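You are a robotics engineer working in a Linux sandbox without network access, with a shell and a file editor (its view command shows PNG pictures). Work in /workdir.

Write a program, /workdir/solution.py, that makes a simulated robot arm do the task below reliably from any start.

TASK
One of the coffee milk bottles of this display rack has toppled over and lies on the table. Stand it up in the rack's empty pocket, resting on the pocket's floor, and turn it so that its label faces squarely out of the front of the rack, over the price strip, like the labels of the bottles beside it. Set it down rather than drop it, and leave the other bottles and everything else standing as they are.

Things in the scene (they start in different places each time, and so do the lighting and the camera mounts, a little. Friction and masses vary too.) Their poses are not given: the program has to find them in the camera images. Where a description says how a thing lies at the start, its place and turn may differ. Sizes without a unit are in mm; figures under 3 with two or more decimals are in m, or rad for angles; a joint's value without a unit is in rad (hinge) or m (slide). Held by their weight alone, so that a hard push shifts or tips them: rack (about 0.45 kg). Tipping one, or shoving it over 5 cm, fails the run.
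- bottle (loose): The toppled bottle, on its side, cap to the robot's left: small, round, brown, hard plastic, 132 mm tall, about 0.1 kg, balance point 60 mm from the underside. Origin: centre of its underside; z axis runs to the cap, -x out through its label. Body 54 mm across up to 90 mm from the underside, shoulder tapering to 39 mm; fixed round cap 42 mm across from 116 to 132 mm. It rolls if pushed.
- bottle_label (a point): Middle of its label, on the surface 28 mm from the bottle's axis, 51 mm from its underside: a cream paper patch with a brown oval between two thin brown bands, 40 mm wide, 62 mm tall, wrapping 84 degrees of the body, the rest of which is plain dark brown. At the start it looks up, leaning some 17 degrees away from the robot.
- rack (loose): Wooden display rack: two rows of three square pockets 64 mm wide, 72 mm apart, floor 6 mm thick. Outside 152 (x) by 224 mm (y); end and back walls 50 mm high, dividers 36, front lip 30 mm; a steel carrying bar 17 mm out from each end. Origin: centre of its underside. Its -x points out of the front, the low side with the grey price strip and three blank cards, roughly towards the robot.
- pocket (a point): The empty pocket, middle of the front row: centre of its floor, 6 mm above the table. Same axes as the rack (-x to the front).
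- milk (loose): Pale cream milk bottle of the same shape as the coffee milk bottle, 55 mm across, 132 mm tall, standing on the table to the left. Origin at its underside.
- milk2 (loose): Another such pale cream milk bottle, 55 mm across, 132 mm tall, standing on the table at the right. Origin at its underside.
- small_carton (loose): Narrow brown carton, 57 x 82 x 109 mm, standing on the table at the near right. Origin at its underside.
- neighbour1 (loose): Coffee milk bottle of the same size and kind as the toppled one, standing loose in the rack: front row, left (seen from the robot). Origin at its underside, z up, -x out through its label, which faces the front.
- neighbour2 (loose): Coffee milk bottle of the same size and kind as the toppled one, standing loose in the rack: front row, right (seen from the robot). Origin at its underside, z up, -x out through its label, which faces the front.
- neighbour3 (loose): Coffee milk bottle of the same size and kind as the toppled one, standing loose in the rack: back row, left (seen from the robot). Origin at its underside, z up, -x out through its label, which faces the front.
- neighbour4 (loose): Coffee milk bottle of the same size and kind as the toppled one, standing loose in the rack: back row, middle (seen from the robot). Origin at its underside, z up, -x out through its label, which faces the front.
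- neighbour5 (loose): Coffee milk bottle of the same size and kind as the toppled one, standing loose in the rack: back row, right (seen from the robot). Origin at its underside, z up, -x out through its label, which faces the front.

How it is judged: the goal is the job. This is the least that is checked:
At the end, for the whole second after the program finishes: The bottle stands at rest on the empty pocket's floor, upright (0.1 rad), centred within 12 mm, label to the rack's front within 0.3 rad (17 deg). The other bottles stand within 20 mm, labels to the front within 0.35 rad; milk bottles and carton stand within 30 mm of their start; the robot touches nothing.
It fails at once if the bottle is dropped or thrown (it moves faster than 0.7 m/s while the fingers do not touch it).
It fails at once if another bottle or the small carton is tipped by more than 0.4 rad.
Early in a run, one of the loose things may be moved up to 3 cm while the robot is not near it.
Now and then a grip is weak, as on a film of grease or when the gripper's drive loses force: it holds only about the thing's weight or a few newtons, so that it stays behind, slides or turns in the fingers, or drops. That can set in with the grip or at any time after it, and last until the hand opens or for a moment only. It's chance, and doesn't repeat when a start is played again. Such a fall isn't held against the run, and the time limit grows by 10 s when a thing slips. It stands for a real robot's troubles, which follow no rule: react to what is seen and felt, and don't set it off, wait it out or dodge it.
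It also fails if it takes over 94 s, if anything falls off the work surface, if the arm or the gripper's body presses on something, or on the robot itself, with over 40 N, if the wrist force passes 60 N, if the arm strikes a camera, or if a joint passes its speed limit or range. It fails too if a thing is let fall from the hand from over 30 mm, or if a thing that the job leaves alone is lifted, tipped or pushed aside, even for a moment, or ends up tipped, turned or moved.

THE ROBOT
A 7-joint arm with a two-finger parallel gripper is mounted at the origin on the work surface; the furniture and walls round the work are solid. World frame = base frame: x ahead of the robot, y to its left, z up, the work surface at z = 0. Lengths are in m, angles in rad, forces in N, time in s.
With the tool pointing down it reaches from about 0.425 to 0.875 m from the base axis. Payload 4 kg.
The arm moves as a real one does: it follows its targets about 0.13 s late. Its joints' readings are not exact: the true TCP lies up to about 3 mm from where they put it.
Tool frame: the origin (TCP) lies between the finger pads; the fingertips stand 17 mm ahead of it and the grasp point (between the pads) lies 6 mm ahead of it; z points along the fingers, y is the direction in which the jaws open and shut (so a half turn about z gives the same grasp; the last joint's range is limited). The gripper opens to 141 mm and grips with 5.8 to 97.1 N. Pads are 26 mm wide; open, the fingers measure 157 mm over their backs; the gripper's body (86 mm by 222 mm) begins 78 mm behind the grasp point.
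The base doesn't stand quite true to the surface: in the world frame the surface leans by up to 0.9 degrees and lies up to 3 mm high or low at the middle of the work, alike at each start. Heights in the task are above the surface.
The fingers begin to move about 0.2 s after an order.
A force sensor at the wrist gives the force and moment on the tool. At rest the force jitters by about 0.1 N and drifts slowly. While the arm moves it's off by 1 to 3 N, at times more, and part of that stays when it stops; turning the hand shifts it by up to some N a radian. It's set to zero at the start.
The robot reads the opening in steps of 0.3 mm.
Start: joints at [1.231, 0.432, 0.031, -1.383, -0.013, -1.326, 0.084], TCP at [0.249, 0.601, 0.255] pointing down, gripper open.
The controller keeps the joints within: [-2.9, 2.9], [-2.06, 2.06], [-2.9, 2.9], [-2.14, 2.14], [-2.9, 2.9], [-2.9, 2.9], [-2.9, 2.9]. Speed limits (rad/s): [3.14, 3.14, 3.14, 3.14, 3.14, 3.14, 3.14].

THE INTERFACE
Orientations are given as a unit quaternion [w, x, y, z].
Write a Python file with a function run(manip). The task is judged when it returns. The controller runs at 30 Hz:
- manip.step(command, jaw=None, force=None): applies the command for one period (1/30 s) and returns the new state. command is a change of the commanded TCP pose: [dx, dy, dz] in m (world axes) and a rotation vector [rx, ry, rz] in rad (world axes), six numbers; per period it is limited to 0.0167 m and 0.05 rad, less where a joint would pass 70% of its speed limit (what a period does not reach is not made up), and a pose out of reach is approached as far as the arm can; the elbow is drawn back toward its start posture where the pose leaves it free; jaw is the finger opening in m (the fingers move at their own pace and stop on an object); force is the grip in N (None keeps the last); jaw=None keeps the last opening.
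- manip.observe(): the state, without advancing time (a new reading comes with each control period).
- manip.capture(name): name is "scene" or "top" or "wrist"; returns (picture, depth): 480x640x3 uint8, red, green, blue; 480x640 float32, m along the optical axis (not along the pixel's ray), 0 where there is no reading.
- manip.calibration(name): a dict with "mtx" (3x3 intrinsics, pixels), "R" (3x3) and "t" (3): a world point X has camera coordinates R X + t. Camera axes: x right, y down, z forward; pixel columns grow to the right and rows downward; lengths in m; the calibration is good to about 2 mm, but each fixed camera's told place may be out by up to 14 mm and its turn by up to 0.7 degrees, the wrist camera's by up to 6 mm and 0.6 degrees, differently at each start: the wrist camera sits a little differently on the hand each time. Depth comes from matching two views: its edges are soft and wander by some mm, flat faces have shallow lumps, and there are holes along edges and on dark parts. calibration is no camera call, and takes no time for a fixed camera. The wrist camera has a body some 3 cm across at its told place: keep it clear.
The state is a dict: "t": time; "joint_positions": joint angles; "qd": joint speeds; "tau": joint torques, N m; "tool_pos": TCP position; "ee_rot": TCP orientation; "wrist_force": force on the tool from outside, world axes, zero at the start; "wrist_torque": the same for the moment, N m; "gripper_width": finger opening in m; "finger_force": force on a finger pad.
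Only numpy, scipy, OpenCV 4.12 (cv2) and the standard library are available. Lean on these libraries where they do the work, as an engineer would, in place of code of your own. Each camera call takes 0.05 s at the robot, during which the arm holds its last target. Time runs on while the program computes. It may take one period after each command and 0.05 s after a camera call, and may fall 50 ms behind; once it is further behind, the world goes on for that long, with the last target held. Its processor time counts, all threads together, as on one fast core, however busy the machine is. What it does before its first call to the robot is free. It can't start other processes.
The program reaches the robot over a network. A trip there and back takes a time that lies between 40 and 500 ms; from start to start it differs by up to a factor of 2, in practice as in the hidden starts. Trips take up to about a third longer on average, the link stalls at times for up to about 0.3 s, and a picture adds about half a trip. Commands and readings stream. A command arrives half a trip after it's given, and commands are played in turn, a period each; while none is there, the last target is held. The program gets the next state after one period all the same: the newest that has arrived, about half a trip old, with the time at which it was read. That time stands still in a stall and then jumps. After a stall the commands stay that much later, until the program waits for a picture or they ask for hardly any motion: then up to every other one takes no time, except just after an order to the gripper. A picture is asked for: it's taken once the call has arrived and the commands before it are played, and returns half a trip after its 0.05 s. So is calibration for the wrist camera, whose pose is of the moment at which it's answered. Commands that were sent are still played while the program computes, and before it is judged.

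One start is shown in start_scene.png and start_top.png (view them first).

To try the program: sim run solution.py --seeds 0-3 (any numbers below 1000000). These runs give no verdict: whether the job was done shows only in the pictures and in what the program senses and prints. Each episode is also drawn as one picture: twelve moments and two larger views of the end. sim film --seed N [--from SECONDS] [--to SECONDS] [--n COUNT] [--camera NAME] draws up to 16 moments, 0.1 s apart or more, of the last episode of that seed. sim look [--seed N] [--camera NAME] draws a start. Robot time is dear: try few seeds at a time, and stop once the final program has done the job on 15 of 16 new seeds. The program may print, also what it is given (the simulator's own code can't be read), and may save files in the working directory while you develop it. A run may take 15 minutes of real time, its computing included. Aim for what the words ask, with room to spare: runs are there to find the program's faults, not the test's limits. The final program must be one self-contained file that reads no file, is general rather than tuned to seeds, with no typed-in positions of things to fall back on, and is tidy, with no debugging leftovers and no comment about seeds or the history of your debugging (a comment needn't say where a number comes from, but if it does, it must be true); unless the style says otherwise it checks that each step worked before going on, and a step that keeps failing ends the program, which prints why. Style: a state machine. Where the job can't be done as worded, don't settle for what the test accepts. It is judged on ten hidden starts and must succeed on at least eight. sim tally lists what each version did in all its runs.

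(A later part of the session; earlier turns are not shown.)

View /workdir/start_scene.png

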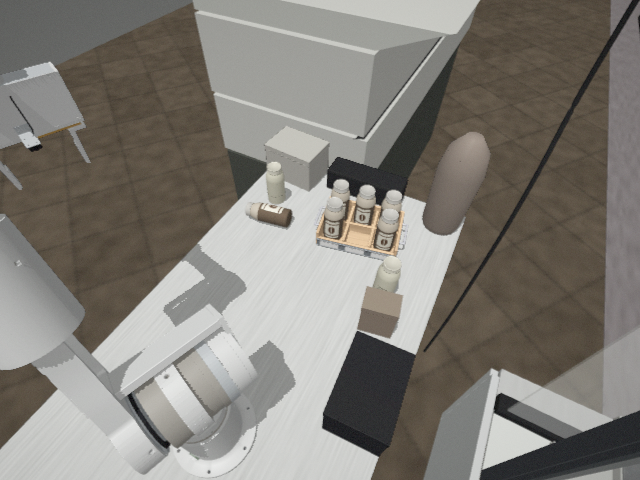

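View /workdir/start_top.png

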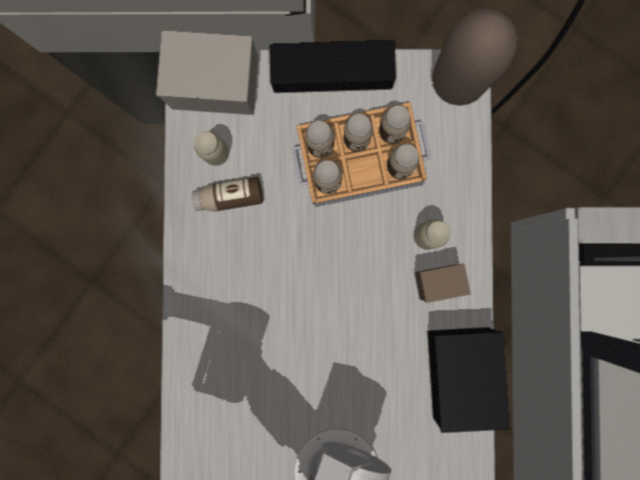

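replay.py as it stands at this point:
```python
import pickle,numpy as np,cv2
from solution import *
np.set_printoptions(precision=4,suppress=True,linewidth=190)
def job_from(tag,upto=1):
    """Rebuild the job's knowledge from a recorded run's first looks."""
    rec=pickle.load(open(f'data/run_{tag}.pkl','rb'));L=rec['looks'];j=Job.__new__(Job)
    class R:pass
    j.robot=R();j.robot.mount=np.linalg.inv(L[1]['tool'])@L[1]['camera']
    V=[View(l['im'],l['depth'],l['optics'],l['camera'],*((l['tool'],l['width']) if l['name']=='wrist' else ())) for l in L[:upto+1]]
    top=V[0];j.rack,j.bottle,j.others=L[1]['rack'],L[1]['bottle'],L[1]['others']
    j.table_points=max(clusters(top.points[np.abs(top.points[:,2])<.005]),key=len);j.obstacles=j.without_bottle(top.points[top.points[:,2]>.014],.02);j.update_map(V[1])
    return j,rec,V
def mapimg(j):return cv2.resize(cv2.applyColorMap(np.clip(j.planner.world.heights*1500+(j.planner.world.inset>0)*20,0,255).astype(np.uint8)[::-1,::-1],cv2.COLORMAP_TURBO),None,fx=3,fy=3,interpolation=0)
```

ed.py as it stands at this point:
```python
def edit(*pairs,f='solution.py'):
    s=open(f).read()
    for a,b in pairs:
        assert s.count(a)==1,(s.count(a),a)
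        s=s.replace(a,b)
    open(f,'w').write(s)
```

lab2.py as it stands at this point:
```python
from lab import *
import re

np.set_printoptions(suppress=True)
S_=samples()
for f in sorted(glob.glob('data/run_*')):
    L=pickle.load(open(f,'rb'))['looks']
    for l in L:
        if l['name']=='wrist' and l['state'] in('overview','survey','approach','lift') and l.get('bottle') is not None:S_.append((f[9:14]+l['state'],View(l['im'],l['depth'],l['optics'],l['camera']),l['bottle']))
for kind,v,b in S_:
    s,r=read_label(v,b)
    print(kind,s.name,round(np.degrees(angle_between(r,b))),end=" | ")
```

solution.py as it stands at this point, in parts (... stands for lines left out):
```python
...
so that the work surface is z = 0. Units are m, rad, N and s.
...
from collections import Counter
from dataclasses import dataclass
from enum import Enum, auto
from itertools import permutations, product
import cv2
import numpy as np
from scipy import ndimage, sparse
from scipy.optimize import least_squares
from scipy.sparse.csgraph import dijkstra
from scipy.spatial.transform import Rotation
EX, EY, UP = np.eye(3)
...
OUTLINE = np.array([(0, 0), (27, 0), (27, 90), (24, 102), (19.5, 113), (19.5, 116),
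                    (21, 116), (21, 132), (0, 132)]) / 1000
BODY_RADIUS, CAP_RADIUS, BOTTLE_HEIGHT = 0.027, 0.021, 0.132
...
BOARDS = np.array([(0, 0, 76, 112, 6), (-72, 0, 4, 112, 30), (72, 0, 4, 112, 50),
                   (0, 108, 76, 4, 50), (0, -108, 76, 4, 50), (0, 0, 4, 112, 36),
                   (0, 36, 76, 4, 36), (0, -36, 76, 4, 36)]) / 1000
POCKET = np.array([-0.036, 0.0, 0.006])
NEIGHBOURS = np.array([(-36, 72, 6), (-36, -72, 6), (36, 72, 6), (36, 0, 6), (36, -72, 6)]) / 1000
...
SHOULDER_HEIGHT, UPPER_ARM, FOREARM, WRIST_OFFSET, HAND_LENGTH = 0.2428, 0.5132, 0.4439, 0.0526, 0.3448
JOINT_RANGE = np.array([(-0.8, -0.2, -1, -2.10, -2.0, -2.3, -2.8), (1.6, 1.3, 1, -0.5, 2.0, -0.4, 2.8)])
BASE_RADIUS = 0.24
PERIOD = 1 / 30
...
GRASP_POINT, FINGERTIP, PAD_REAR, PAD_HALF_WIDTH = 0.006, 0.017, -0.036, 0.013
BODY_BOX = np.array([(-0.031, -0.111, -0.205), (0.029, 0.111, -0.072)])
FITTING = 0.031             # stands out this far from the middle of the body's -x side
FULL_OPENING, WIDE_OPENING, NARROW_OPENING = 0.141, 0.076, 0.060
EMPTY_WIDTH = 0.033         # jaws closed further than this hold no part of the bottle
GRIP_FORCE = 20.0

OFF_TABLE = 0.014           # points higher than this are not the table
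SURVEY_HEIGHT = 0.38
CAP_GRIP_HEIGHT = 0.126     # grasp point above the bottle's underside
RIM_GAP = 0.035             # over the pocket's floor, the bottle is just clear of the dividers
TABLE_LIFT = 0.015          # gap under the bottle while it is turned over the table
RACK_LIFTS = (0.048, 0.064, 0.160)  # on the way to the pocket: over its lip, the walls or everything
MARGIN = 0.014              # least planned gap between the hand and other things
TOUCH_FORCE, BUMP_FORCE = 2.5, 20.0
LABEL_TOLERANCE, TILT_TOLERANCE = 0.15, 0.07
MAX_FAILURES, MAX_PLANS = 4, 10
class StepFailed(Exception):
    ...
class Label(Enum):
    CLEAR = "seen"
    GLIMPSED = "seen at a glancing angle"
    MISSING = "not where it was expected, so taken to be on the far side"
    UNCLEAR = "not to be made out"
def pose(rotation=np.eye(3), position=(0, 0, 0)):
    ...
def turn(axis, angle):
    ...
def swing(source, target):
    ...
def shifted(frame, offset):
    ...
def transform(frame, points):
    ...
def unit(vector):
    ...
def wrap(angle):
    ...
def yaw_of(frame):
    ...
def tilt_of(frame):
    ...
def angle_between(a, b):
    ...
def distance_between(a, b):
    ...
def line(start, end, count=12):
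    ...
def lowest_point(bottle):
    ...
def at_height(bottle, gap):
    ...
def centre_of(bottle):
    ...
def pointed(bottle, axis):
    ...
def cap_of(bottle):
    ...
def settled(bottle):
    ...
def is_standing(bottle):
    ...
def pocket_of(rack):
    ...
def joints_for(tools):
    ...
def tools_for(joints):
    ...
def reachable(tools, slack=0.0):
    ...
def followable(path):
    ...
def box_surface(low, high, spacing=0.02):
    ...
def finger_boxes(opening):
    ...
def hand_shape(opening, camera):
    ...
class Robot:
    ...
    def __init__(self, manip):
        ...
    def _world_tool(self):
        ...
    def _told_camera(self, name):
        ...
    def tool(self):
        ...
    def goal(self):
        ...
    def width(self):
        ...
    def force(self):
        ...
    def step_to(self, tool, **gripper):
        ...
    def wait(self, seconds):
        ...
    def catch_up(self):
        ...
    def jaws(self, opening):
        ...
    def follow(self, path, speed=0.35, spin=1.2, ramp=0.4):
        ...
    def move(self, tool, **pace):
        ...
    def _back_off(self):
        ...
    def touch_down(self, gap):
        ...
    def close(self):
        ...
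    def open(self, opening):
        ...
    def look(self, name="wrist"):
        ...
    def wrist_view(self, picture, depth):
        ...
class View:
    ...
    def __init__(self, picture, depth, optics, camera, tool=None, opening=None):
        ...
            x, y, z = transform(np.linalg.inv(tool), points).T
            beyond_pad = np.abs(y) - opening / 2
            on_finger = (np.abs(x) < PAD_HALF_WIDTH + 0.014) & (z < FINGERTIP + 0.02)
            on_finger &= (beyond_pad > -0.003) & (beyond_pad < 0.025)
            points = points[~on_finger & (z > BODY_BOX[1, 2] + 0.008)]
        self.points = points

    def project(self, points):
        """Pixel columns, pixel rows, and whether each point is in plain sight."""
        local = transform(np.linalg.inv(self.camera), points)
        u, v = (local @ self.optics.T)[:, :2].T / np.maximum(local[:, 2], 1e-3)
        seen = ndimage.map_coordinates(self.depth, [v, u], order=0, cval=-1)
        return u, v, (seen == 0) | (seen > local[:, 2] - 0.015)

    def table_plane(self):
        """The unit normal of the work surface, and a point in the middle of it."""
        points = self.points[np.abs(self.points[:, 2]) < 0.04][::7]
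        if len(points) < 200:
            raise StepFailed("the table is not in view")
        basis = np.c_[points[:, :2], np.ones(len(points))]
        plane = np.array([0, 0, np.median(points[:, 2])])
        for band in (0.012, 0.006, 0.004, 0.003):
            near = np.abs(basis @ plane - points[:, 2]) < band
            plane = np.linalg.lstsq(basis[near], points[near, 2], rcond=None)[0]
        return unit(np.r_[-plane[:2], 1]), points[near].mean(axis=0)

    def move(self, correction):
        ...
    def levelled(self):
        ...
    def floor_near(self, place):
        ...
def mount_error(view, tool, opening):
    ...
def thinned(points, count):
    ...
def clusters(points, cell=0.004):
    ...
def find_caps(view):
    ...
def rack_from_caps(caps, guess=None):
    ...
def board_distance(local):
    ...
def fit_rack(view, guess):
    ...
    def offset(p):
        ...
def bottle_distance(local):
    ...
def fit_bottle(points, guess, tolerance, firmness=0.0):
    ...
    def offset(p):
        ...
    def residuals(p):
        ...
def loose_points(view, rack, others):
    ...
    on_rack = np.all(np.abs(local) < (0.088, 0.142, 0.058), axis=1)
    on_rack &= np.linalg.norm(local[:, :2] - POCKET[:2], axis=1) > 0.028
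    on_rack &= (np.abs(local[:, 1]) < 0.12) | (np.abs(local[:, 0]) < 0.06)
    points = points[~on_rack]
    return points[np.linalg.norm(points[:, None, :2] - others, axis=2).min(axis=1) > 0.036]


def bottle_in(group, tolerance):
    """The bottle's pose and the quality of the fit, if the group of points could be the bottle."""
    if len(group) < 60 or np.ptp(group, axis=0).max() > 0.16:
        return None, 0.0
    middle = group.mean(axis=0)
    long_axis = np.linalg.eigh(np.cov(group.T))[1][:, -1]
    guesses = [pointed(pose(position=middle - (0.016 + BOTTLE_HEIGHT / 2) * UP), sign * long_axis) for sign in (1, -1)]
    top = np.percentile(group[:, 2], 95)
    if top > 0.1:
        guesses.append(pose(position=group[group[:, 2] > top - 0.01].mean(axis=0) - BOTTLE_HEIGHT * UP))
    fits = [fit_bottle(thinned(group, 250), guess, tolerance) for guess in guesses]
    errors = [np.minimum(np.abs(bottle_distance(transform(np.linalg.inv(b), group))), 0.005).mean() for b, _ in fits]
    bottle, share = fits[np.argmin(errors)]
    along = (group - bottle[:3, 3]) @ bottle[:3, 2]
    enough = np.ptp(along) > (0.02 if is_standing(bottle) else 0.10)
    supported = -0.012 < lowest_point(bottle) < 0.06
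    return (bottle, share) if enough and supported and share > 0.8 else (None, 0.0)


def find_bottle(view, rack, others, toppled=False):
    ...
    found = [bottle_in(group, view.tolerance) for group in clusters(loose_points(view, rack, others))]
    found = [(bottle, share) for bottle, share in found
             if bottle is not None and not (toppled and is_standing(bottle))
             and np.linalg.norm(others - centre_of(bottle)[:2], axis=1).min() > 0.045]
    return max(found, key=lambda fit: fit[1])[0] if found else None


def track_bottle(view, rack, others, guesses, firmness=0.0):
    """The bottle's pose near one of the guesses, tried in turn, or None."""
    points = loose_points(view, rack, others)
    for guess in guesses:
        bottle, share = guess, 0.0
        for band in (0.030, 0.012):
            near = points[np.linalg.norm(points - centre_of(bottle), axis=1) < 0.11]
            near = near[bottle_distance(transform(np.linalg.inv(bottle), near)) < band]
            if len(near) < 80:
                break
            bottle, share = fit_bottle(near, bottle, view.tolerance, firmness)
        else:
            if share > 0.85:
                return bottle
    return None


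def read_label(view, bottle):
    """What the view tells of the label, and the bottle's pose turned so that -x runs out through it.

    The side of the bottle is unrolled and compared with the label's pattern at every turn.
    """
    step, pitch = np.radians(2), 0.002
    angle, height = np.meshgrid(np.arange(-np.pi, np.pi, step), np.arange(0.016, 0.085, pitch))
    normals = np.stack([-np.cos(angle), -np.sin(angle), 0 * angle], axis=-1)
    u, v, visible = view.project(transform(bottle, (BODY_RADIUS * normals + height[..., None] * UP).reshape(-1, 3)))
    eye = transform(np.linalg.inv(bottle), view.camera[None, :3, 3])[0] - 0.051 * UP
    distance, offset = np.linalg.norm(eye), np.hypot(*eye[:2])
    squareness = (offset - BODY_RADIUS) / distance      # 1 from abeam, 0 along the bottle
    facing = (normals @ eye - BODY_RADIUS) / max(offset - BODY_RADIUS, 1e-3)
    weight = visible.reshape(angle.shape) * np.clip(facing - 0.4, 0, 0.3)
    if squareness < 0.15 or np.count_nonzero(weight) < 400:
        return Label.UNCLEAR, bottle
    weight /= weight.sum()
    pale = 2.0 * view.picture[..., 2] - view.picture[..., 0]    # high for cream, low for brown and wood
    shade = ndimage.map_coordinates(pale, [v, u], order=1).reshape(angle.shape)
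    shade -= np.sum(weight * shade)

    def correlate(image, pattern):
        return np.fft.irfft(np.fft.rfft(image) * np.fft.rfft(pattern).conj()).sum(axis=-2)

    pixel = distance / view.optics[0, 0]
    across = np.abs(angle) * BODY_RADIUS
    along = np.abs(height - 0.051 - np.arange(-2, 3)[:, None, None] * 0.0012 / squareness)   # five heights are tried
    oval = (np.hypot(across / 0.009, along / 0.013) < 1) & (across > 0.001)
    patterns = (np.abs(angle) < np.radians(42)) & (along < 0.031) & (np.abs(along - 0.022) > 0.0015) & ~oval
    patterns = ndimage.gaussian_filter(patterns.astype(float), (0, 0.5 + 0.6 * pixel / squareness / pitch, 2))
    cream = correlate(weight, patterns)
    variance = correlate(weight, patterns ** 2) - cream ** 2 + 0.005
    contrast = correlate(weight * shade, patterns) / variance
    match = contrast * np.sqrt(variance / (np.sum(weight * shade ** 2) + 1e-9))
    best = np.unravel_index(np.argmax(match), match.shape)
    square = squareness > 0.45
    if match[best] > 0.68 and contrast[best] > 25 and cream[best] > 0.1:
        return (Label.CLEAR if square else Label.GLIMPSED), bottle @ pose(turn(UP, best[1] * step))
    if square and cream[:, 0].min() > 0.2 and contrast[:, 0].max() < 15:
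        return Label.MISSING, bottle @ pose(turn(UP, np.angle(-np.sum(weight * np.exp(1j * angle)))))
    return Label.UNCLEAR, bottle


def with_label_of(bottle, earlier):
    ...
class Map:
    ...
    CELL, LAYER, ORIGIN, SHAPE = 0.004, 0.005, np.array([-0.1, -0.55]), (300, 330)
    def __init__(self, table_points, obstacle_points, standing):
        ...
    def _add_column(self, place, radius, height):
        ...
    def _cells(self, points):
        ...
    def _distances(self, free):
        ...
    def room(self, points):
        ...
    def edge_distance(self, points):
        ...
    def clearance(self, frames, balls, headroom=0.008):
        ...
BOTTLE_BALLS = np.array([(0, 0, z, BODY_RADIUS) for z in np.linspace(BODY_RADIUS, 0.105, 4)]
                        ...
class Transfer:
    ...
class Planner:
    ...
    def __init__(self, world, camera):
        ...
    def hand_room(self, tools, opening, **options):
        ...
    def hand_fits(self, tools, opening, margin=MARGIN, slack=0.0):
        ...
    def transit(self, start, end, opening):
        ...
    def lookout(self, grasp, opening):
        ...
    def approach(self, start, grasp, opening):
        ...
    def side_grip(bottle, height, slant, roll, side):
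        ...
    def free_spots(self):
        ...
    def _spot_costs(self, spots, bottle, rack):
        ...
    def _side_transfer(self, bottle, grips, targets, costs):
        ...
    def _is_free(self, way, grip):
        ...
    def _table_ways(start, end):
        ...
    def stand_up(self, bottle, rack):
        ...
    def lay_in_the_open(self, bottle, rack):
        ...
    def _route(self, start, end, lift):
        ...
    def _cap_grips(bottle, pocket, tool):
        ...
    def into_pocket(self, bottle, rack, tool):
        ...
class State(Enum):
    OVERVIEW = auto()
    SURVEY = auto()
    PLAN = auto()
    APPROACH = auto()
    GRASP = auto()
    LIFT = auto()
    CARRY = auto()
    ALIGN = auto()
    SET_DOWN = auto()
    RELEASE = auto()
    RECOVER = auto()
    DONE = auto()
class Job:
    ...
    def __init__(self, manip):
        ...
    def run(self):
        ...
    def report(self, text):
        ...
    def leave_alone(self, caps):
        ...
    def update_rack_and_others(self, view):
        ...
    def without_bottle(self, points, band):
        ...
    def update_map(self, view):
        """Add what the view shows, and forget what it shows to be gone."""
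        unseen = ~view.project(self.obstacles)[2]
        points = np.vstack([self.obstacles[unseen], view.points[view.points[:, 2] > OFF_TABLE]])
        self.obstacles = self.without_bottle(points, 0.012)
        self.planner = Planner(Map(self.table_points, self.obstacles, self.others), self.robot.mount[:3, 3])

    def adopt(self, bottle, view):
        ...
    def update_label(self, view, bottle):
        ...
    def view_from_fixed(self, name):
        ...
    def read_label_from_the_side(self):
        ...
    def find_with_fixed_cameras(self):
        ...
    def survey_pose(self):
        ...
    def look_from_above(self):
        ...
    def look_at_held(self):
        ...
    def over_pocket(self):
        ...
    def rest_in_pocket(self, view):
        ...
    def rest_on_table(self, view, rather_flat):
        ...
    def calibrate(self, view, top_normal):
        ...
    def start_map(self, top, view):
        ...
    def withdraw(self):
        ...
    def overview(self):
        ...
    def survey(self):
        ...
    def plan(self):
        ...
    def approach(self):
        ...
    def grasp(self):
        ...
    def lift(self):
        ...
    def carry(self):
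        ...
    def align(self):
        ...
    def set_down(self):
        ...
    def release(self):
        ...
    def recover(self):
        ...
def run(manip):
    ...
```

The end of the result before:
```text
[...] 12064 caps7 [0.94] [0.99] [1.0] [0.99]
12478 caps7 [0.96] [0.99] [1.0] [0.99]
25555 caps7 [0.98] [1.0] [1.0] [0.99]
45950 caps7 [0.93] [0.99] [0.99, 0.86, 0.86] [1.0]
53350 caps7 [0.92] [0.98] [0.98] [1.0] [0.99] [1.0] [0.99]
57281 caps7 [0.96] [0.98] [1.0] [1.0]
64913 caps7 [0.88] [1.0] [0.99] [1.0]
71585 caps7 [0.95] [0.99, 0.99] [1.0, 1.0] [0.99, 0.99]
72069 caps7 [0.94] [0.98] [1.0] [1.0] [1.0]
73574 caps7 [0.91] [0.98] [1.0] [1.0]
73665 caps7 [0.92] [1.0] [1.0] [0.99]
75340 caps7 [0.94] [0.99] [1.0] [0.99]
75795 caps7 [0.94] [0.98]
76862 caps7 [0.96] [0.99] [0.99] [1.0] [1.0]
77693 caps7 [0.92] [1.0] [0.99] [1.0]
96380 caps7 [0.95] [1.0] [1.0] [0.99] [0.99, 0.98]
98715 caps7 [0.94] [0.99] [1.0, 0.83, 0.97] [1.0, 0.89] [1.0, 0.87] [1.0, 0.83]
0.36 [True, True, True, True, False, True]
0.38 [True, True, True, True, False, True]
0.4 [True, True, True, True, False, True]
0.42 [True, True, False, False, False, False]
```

```bash
cd /workdir; python3 - <<'E'
import glob
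from replay import *
for tag in(45950,71585,96380,98715):
    L=pickle.load(open(f'data/run_{tag}.pkl','rb'))['looks']
    for l in L:
        if l['state'] in('overview','survey') and l['name']=='wrist':
            v=View(l['im'],l['depth'],l['optics'],l['camera'],l['tool'],l['width'])
            for g in clusters(loose_points(v,l['rack'],l['others'])):
                b,s=bottle_in(g,v.tolerance)
                if b is not None and np.linalg.norm(centre_of(b)-centre_of(l['bottle']))>.02:print(tag,round(l['t']),len(g),g.mean(0),np.ptp(g,axis=0),centre_of(b),b[:3,2],round(s,2),np.linalg.norm(l['others']-centre_of(b)[:2],axis=1).min())
j,rec,V=job_from(71585);P=j.planner
for r,a in((.42,2),(.38,4)):
    b=pose(turn(UP,a),[r*np.cos(.4),r*np.sin(.4),0]);pk=pocket_of(j.rack);G=P._cap_grips(b,pk,pose(turn(EX,np.pi),[.5,.1,.38]))
    print(len(G),[P._route(b[:2,3],pk[:2,3],l) is not None for l in RACK_LIFTS])
    for g,sp in G[:20:3]:print(round(sp,2),g[2,2].round(2),joints_for(np.array([b,pk])@g)[:,[3,6]].ravel(),P.hand_room(b[None]@g,NARROW_OPENING))
E
```

```text
45950 34 538 [ 0.7143 -0.2184  0.077 ] [0.0399 0.0589 0.1318] [ 0.7334 -0.2309  0.0807] [-0.1427 -0.1333  0.9807] 0.86 0.1910865779160784
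45950 34 88 [0.7409 0.0619 0.0213] [0.0047 0.1382 0.0148] [0.7664 0.0511 0.0191] [-0.0137 -0.9992 -0.0377] 0.86 0.22586992603709674
71585 4 371 [0.6378 0.2257 0.1248] [0.0448 0.0447 0.0403] [0.6383 0.2308 0.064 ] [ 0.0141 -0.0413  0.999 ] 0.99 0.16220461148153076
71585 23 463 [0.6367 0.2288 0.116 ] [0.0476 0.0445 0.1161] [0.6357 0.2391 0.0625] [ 0.0246 -0.0374  0.999 ] 1.0 0.16244010682902973
71585 40 578 [0.639  0.2273 0.1081] [0.048  0.0451 0.1172] [0.6387 0.2406 0.0638] [-0.0022 -0.0553  0.9985] 0.99 0.16257007172431162
96380 68 131 [ 0.7125 -0.2328  0.0607] [0.0195 0.0552 0.0643] [ 0.7363 -0.2453  0.085 ] [-0.0199 -0.257   0.9662] 0.98 0.18659985787216476
98715 33 449 [ 0.7132 -0.2212  0.0733] [0.0363 0.0564 0.1242] [ 0.7331 -0.2331  0.0758] [-0.1465 -0.1628  0.9757] 0.83 0.17198686108600927
98715 33 78 [0.7393 0.0647 0.0208] [0.004  0.124  0.0168] [0.7142 0.0573 0.0214] [ 0.0669 -0.9962 -0.0551] 0.97 0.1605339943472158
98715 55 153 [ 0.7096 -0.2321  0.1107] [0.0246 0.0637 0.1016] [ 0.7351 -0.2303  0.0849] [ 0.0471  0.2139 -0.9757] 0.89 0.17069015765586426
98715 77 173 [ 0.7082 -0.2338  0.1161] [0.0192 0.0586 0.1198] [ 0.7331 -0.2345  0.0932] [ 0.0213  0.1393 -0.99  ] 0.87 0.16750432434340556
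98715 94 170 [ 0.7091 -0.2333  0.118 ] [0.0265 0.0661 0.1198] [ 0.734  -0.2321  0.0894] [ 0.0447  0.2106 -0.9766] 0.83 0.17047428446913418
18 [True, True, True]
-2.26 -0.97 [-2.034  -0.6859 -1.6773  0.7202] [-0.0247]
-2.26 -0.97 [-1.9305 -0.1185 -1.8135  1.383 ] [-0.087]
-2.26 -0.97 [-1.9143  0.2582 -1.9197  1.9078] [-0.0734]
-2.26 -0.97 [-1.9439  0.6446 -2.0115  2.5654] [-0.0286]
-2.26 -0.97 [-1.9439 -2.497  -2.0115 -0.5762] [-0.0286]
4.02 -0.97 [-2.034   2.4557 -1.6773 -2.4214] [-0.0247]
11 [True, True, True]
2.02 -0.97 [-2.0735  0.9096 -1.8067 -0.9066] [0.0256]
2.02 -0.97 [-2.0082  0.3278 -1.9765 -1.5943] [-0.0375]
2.02 -0.97 [-2.0365 -0.2228 -2.0689 -2.5382] [-0.0422]
-4.26 -0.97 [-2.0426 -2.4326 -1.8647  2.0209] [0.0032]
```

```bash
cd /workdir; python3 - <<'E'
from ed import edit
s=open('solution.py').read()
def cut(a,b):return s[s.index(a):s.index(b)]
edit(
(cut("    def project(self, points):","    def table_plane"),'''    def project(self, points):
        """Pixel columns, pixel rows, and how far behind each point the picture shows a surface.

        That distance is 0 where there is no reading, and -1 outside the picture.
        """
        local = transform(np.linalg.inv(self.camera), points)
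        u, v = (local @ self.optics.T)[:, :2].T / np.maximum(local[:, 2], 1e-3)
        seen = ndimage.map_coordinates(self.depth, [v, u], order=0, cval=-1)
        return u, v, np.select([seen > 0, seen < 0], [seen - local[:, 2], -1.0], 0.0)

'''),
("    u, v, visible = view.project(","    u, v, behind = view.project("),
("    weight = visible.reshape(angle.shape) *","    weight = (behind > -HIDDEN).reshape(angle.shape) *"),
("        unseen = ~view.project(self.obstacles)[2]\n","        unseen = view.project(self.obstacles)[2] < -HIDDEN\n"),
("SURVEY_HEIGHT = 0.38\n","HIDDEN = 0.015              # a point this far behind a surface is hidden by it\nSURVEY_HEIGHT = 0.38\n"),
(cut("def bottle_in(","def track_bottle"),'''def agreement(view, bottle):
    """The share of a supposed bottle's outline in the picture that has the depth it should have."""
    run = np.linspace(0, len(OUTLINE) - 1, 8 * (len(OUTLINE) - 1) + 1)
    outline = np.stack([np.interp(run, np.arange(len(OUTLINE)), values) for values in OUTLINE.T], axis=1)
    (radius, height), (outward, upward) = (outline[1:] + outline[:-1]).T / 2, np.diff(outline, axis=0).T
    turns = bottle[:3, :3] @ turn(UP, np.radians(np.arange(0, 360, 10)))
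    points = (np.c_[radius, 0 * radius, height] @ turns.mT + bottle[:3, 3]).reshape(-1, 3)
    areas = (radius[:, None] * np.c_[upward, 0 * radius, -outward] @ turns.mT).reshape(-1, 3)
    weights = np.maximum(np.sum(areas * (view.camera[:3, 3] - points), axis=1), 0)
    return np.average(np.abs(view.project(points)[2]) < 2 * view.tolerance, weights=weights)


def bottle_in(view, group):
    """The bottle's pose, if the group of points could be the bottle."""
    if len(group) < 60 or np.ptp(group, axis=0).max() > 0.16:
        return None
    middle = pose(position=group.mean(axis=0) - (0.016 + BOTTLE_HEIGHT / 2) * UP)
    long_axis = np.linalg.eigh(np.cov(group.T))[1][:, -1]
    guesses = [pointed(middle, long_axis), pointed(middle, -long_axis)]
    top = np.percentile(group[:, 2], 95)
    if top > 0.1:
        guesses.append(pose(position=group[group[:, 2] > top - 0.01].mean(axis=0) - BOTTLE_HEIGHT * UP))
    fits = [fit_bottle(thinned(group, 250), guess, view.tolerance) for guess in guesses]
    errors = [np.minimum(np.abs(bottle_distance(transform(np.linalg.inv(b), group))), 0.005).mean() for b, _ in fits]
    bottle, share = fits[np.argmin(errors)]
    enough = np.ptp(group @ bottle[:3, 2]) > (0.02 if is_standing(bottle) else 0.10)
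    supported = -0.012 < lowest_point(bottle) < 0.06 and bottle[2, 2] > -0.5
    return bottle if enough and supported and share > 0.75 and agreement(view, bottle) > 0.55 else None


def find_bottle(view, rack, others, toppled=False):
    """Search a whole picture for the one bottle that is not among the others, and is toppled if so asked."""
    found = [bottle_in(view, group) for group in clusters(loose_points(view, rack, others))]
    found = [bottle for bottle in found if bottle is not None and not (toppled and is_standing(bottle))
             and np.linalg.norm(others - centre_of(bottle)[:2], axis=1).min() > 0.045]
    return max(found, key=lambda bottle: agreement(view, bottle), default=None)


'''))
E
cat > fp.py <<'E'
import glob,sys
from replay import *
import solution as S
ag=S.agreement;log=[]
def ag2(v,b):
    a=ag(v,b);log.append((a,b));return a
S.agreement=ag2;T={};F={}
for f in sorted(glob.glob('data/run_*')):
    L=pickle.load(open(f,'rb'))['looks']
    for l in L:
        if l['state'] in('overview','survey','approach') and 'rack' in l and f[9:14]!='71585':
            v=View(l['im'],l['depth'],l['optics'],l['camera'],*((l['tool'],l['width']) if l['name']=='wrist' else ()))
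            log.clear();b=find_bottle(v,l['rack'],l['others']);k=l['name']+l['state']
            if b is None or np.linalg.norm(centre_of(b)-centre_of(l['bottle']))>.045:print(f,k,l['t'],'MISS',[(round(a,2),centre_of(x)) for a,x in log])
            for a,x in log:(T if np.linalg.norm(centre_of(x)-centre_of(l['bottle']))<.045 else F).setdefault(k,set()).add(round(float(a),2))
print('true',{k:sorted(v) for k,v in T.items()});print('false',{k:sorted(v) for k,v in F.items()})
E
python3 fp.py; python3 - <<'E'
from replay import *
for tag in(71585,64913,57281):
  j,rec,V=job_from(tag);P=j.planner;print(P.world.heights[110:170,140:220].max())
  for r in(.36,.40,.42,.44):print(r,[P.into_pocket(pose(turn(UP,a),[r*np.cos(.4),r*np.sin(.4),0]),j.rack,pose(turn(EX,np.pi),[.5,.1,.38])) is not None for a in np.arange(6)])
E
```

```text
data/run_12064.pkl wristapproach 6.3333 MISS []
data/run_12064.pkl wristapproach 8.0333 MISS []
data/run_53350.pkl wristsurvey 40.1833 MISS [(np.float64(0.5), array([ 0.3125, -0.0688,  0.0267]))]
true {'topoverview': [0.79, 0.8, 0.84, 0.85, 0.87, 0.88, 0.89, 0.9, 0.95], 'wristoverview': [0.87, 0.88, 0.89, 0.9, 0.91, 0.93], 'wristsurvey': [0.5, 0.56, 0.6, 0.61, 0.62, 0.64, 0.65, 0.66, 0.68, 0.69, 0.7, 0.74, 0.76, 0.78, 0.8, 0.81, 0.82, 0.83, 0.86, 0.87, 0.88, 0.89, 0.91, 0.92], 'wristapproach': [0.61, 0.62, 0.63, 0.64, 0.65, 0.67, 0.68, 0.69, 0.7, 0.73, 0.74, 0.79, 0.89, 0.9, 0.91, 0.92, 0.93, 0.94, 0.95, 0.96], 'scenesurvey': [0.71, 0.77, 0.82, 0.84, 0.85, 0.86, 0.87, 0.88, 0.89, 0.9, 0.96]}
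false {'wristapproach': [0.11, 0.31, 0.32, 0.4], 'wristsurvey': [0.01, 0.05, 0.14, 0.25, 0.28, 0.3, 0.32]}
0.42151242
0.36 [True, True, True, True, False, True]
0.4 [True, True, True, True, False, True]
0.42 [True, True, False, False, False, False]
0.44 [False, False, False, False, False, False]
0.1384341
0.36 [True, True, True, True, True, True]
0.4 [True, True, True, True, True, True]
0.42 [True, True, True, True, True, True]
0.44 [True, True, True, True, True, True]
0.13800776
0.36 [True, True, True, True, True, True]
0.4 [True, True, True, True, True, True]
0.42 [True, True, True, True, True, True]
0.44 [True, True, True, True, True, True]
```

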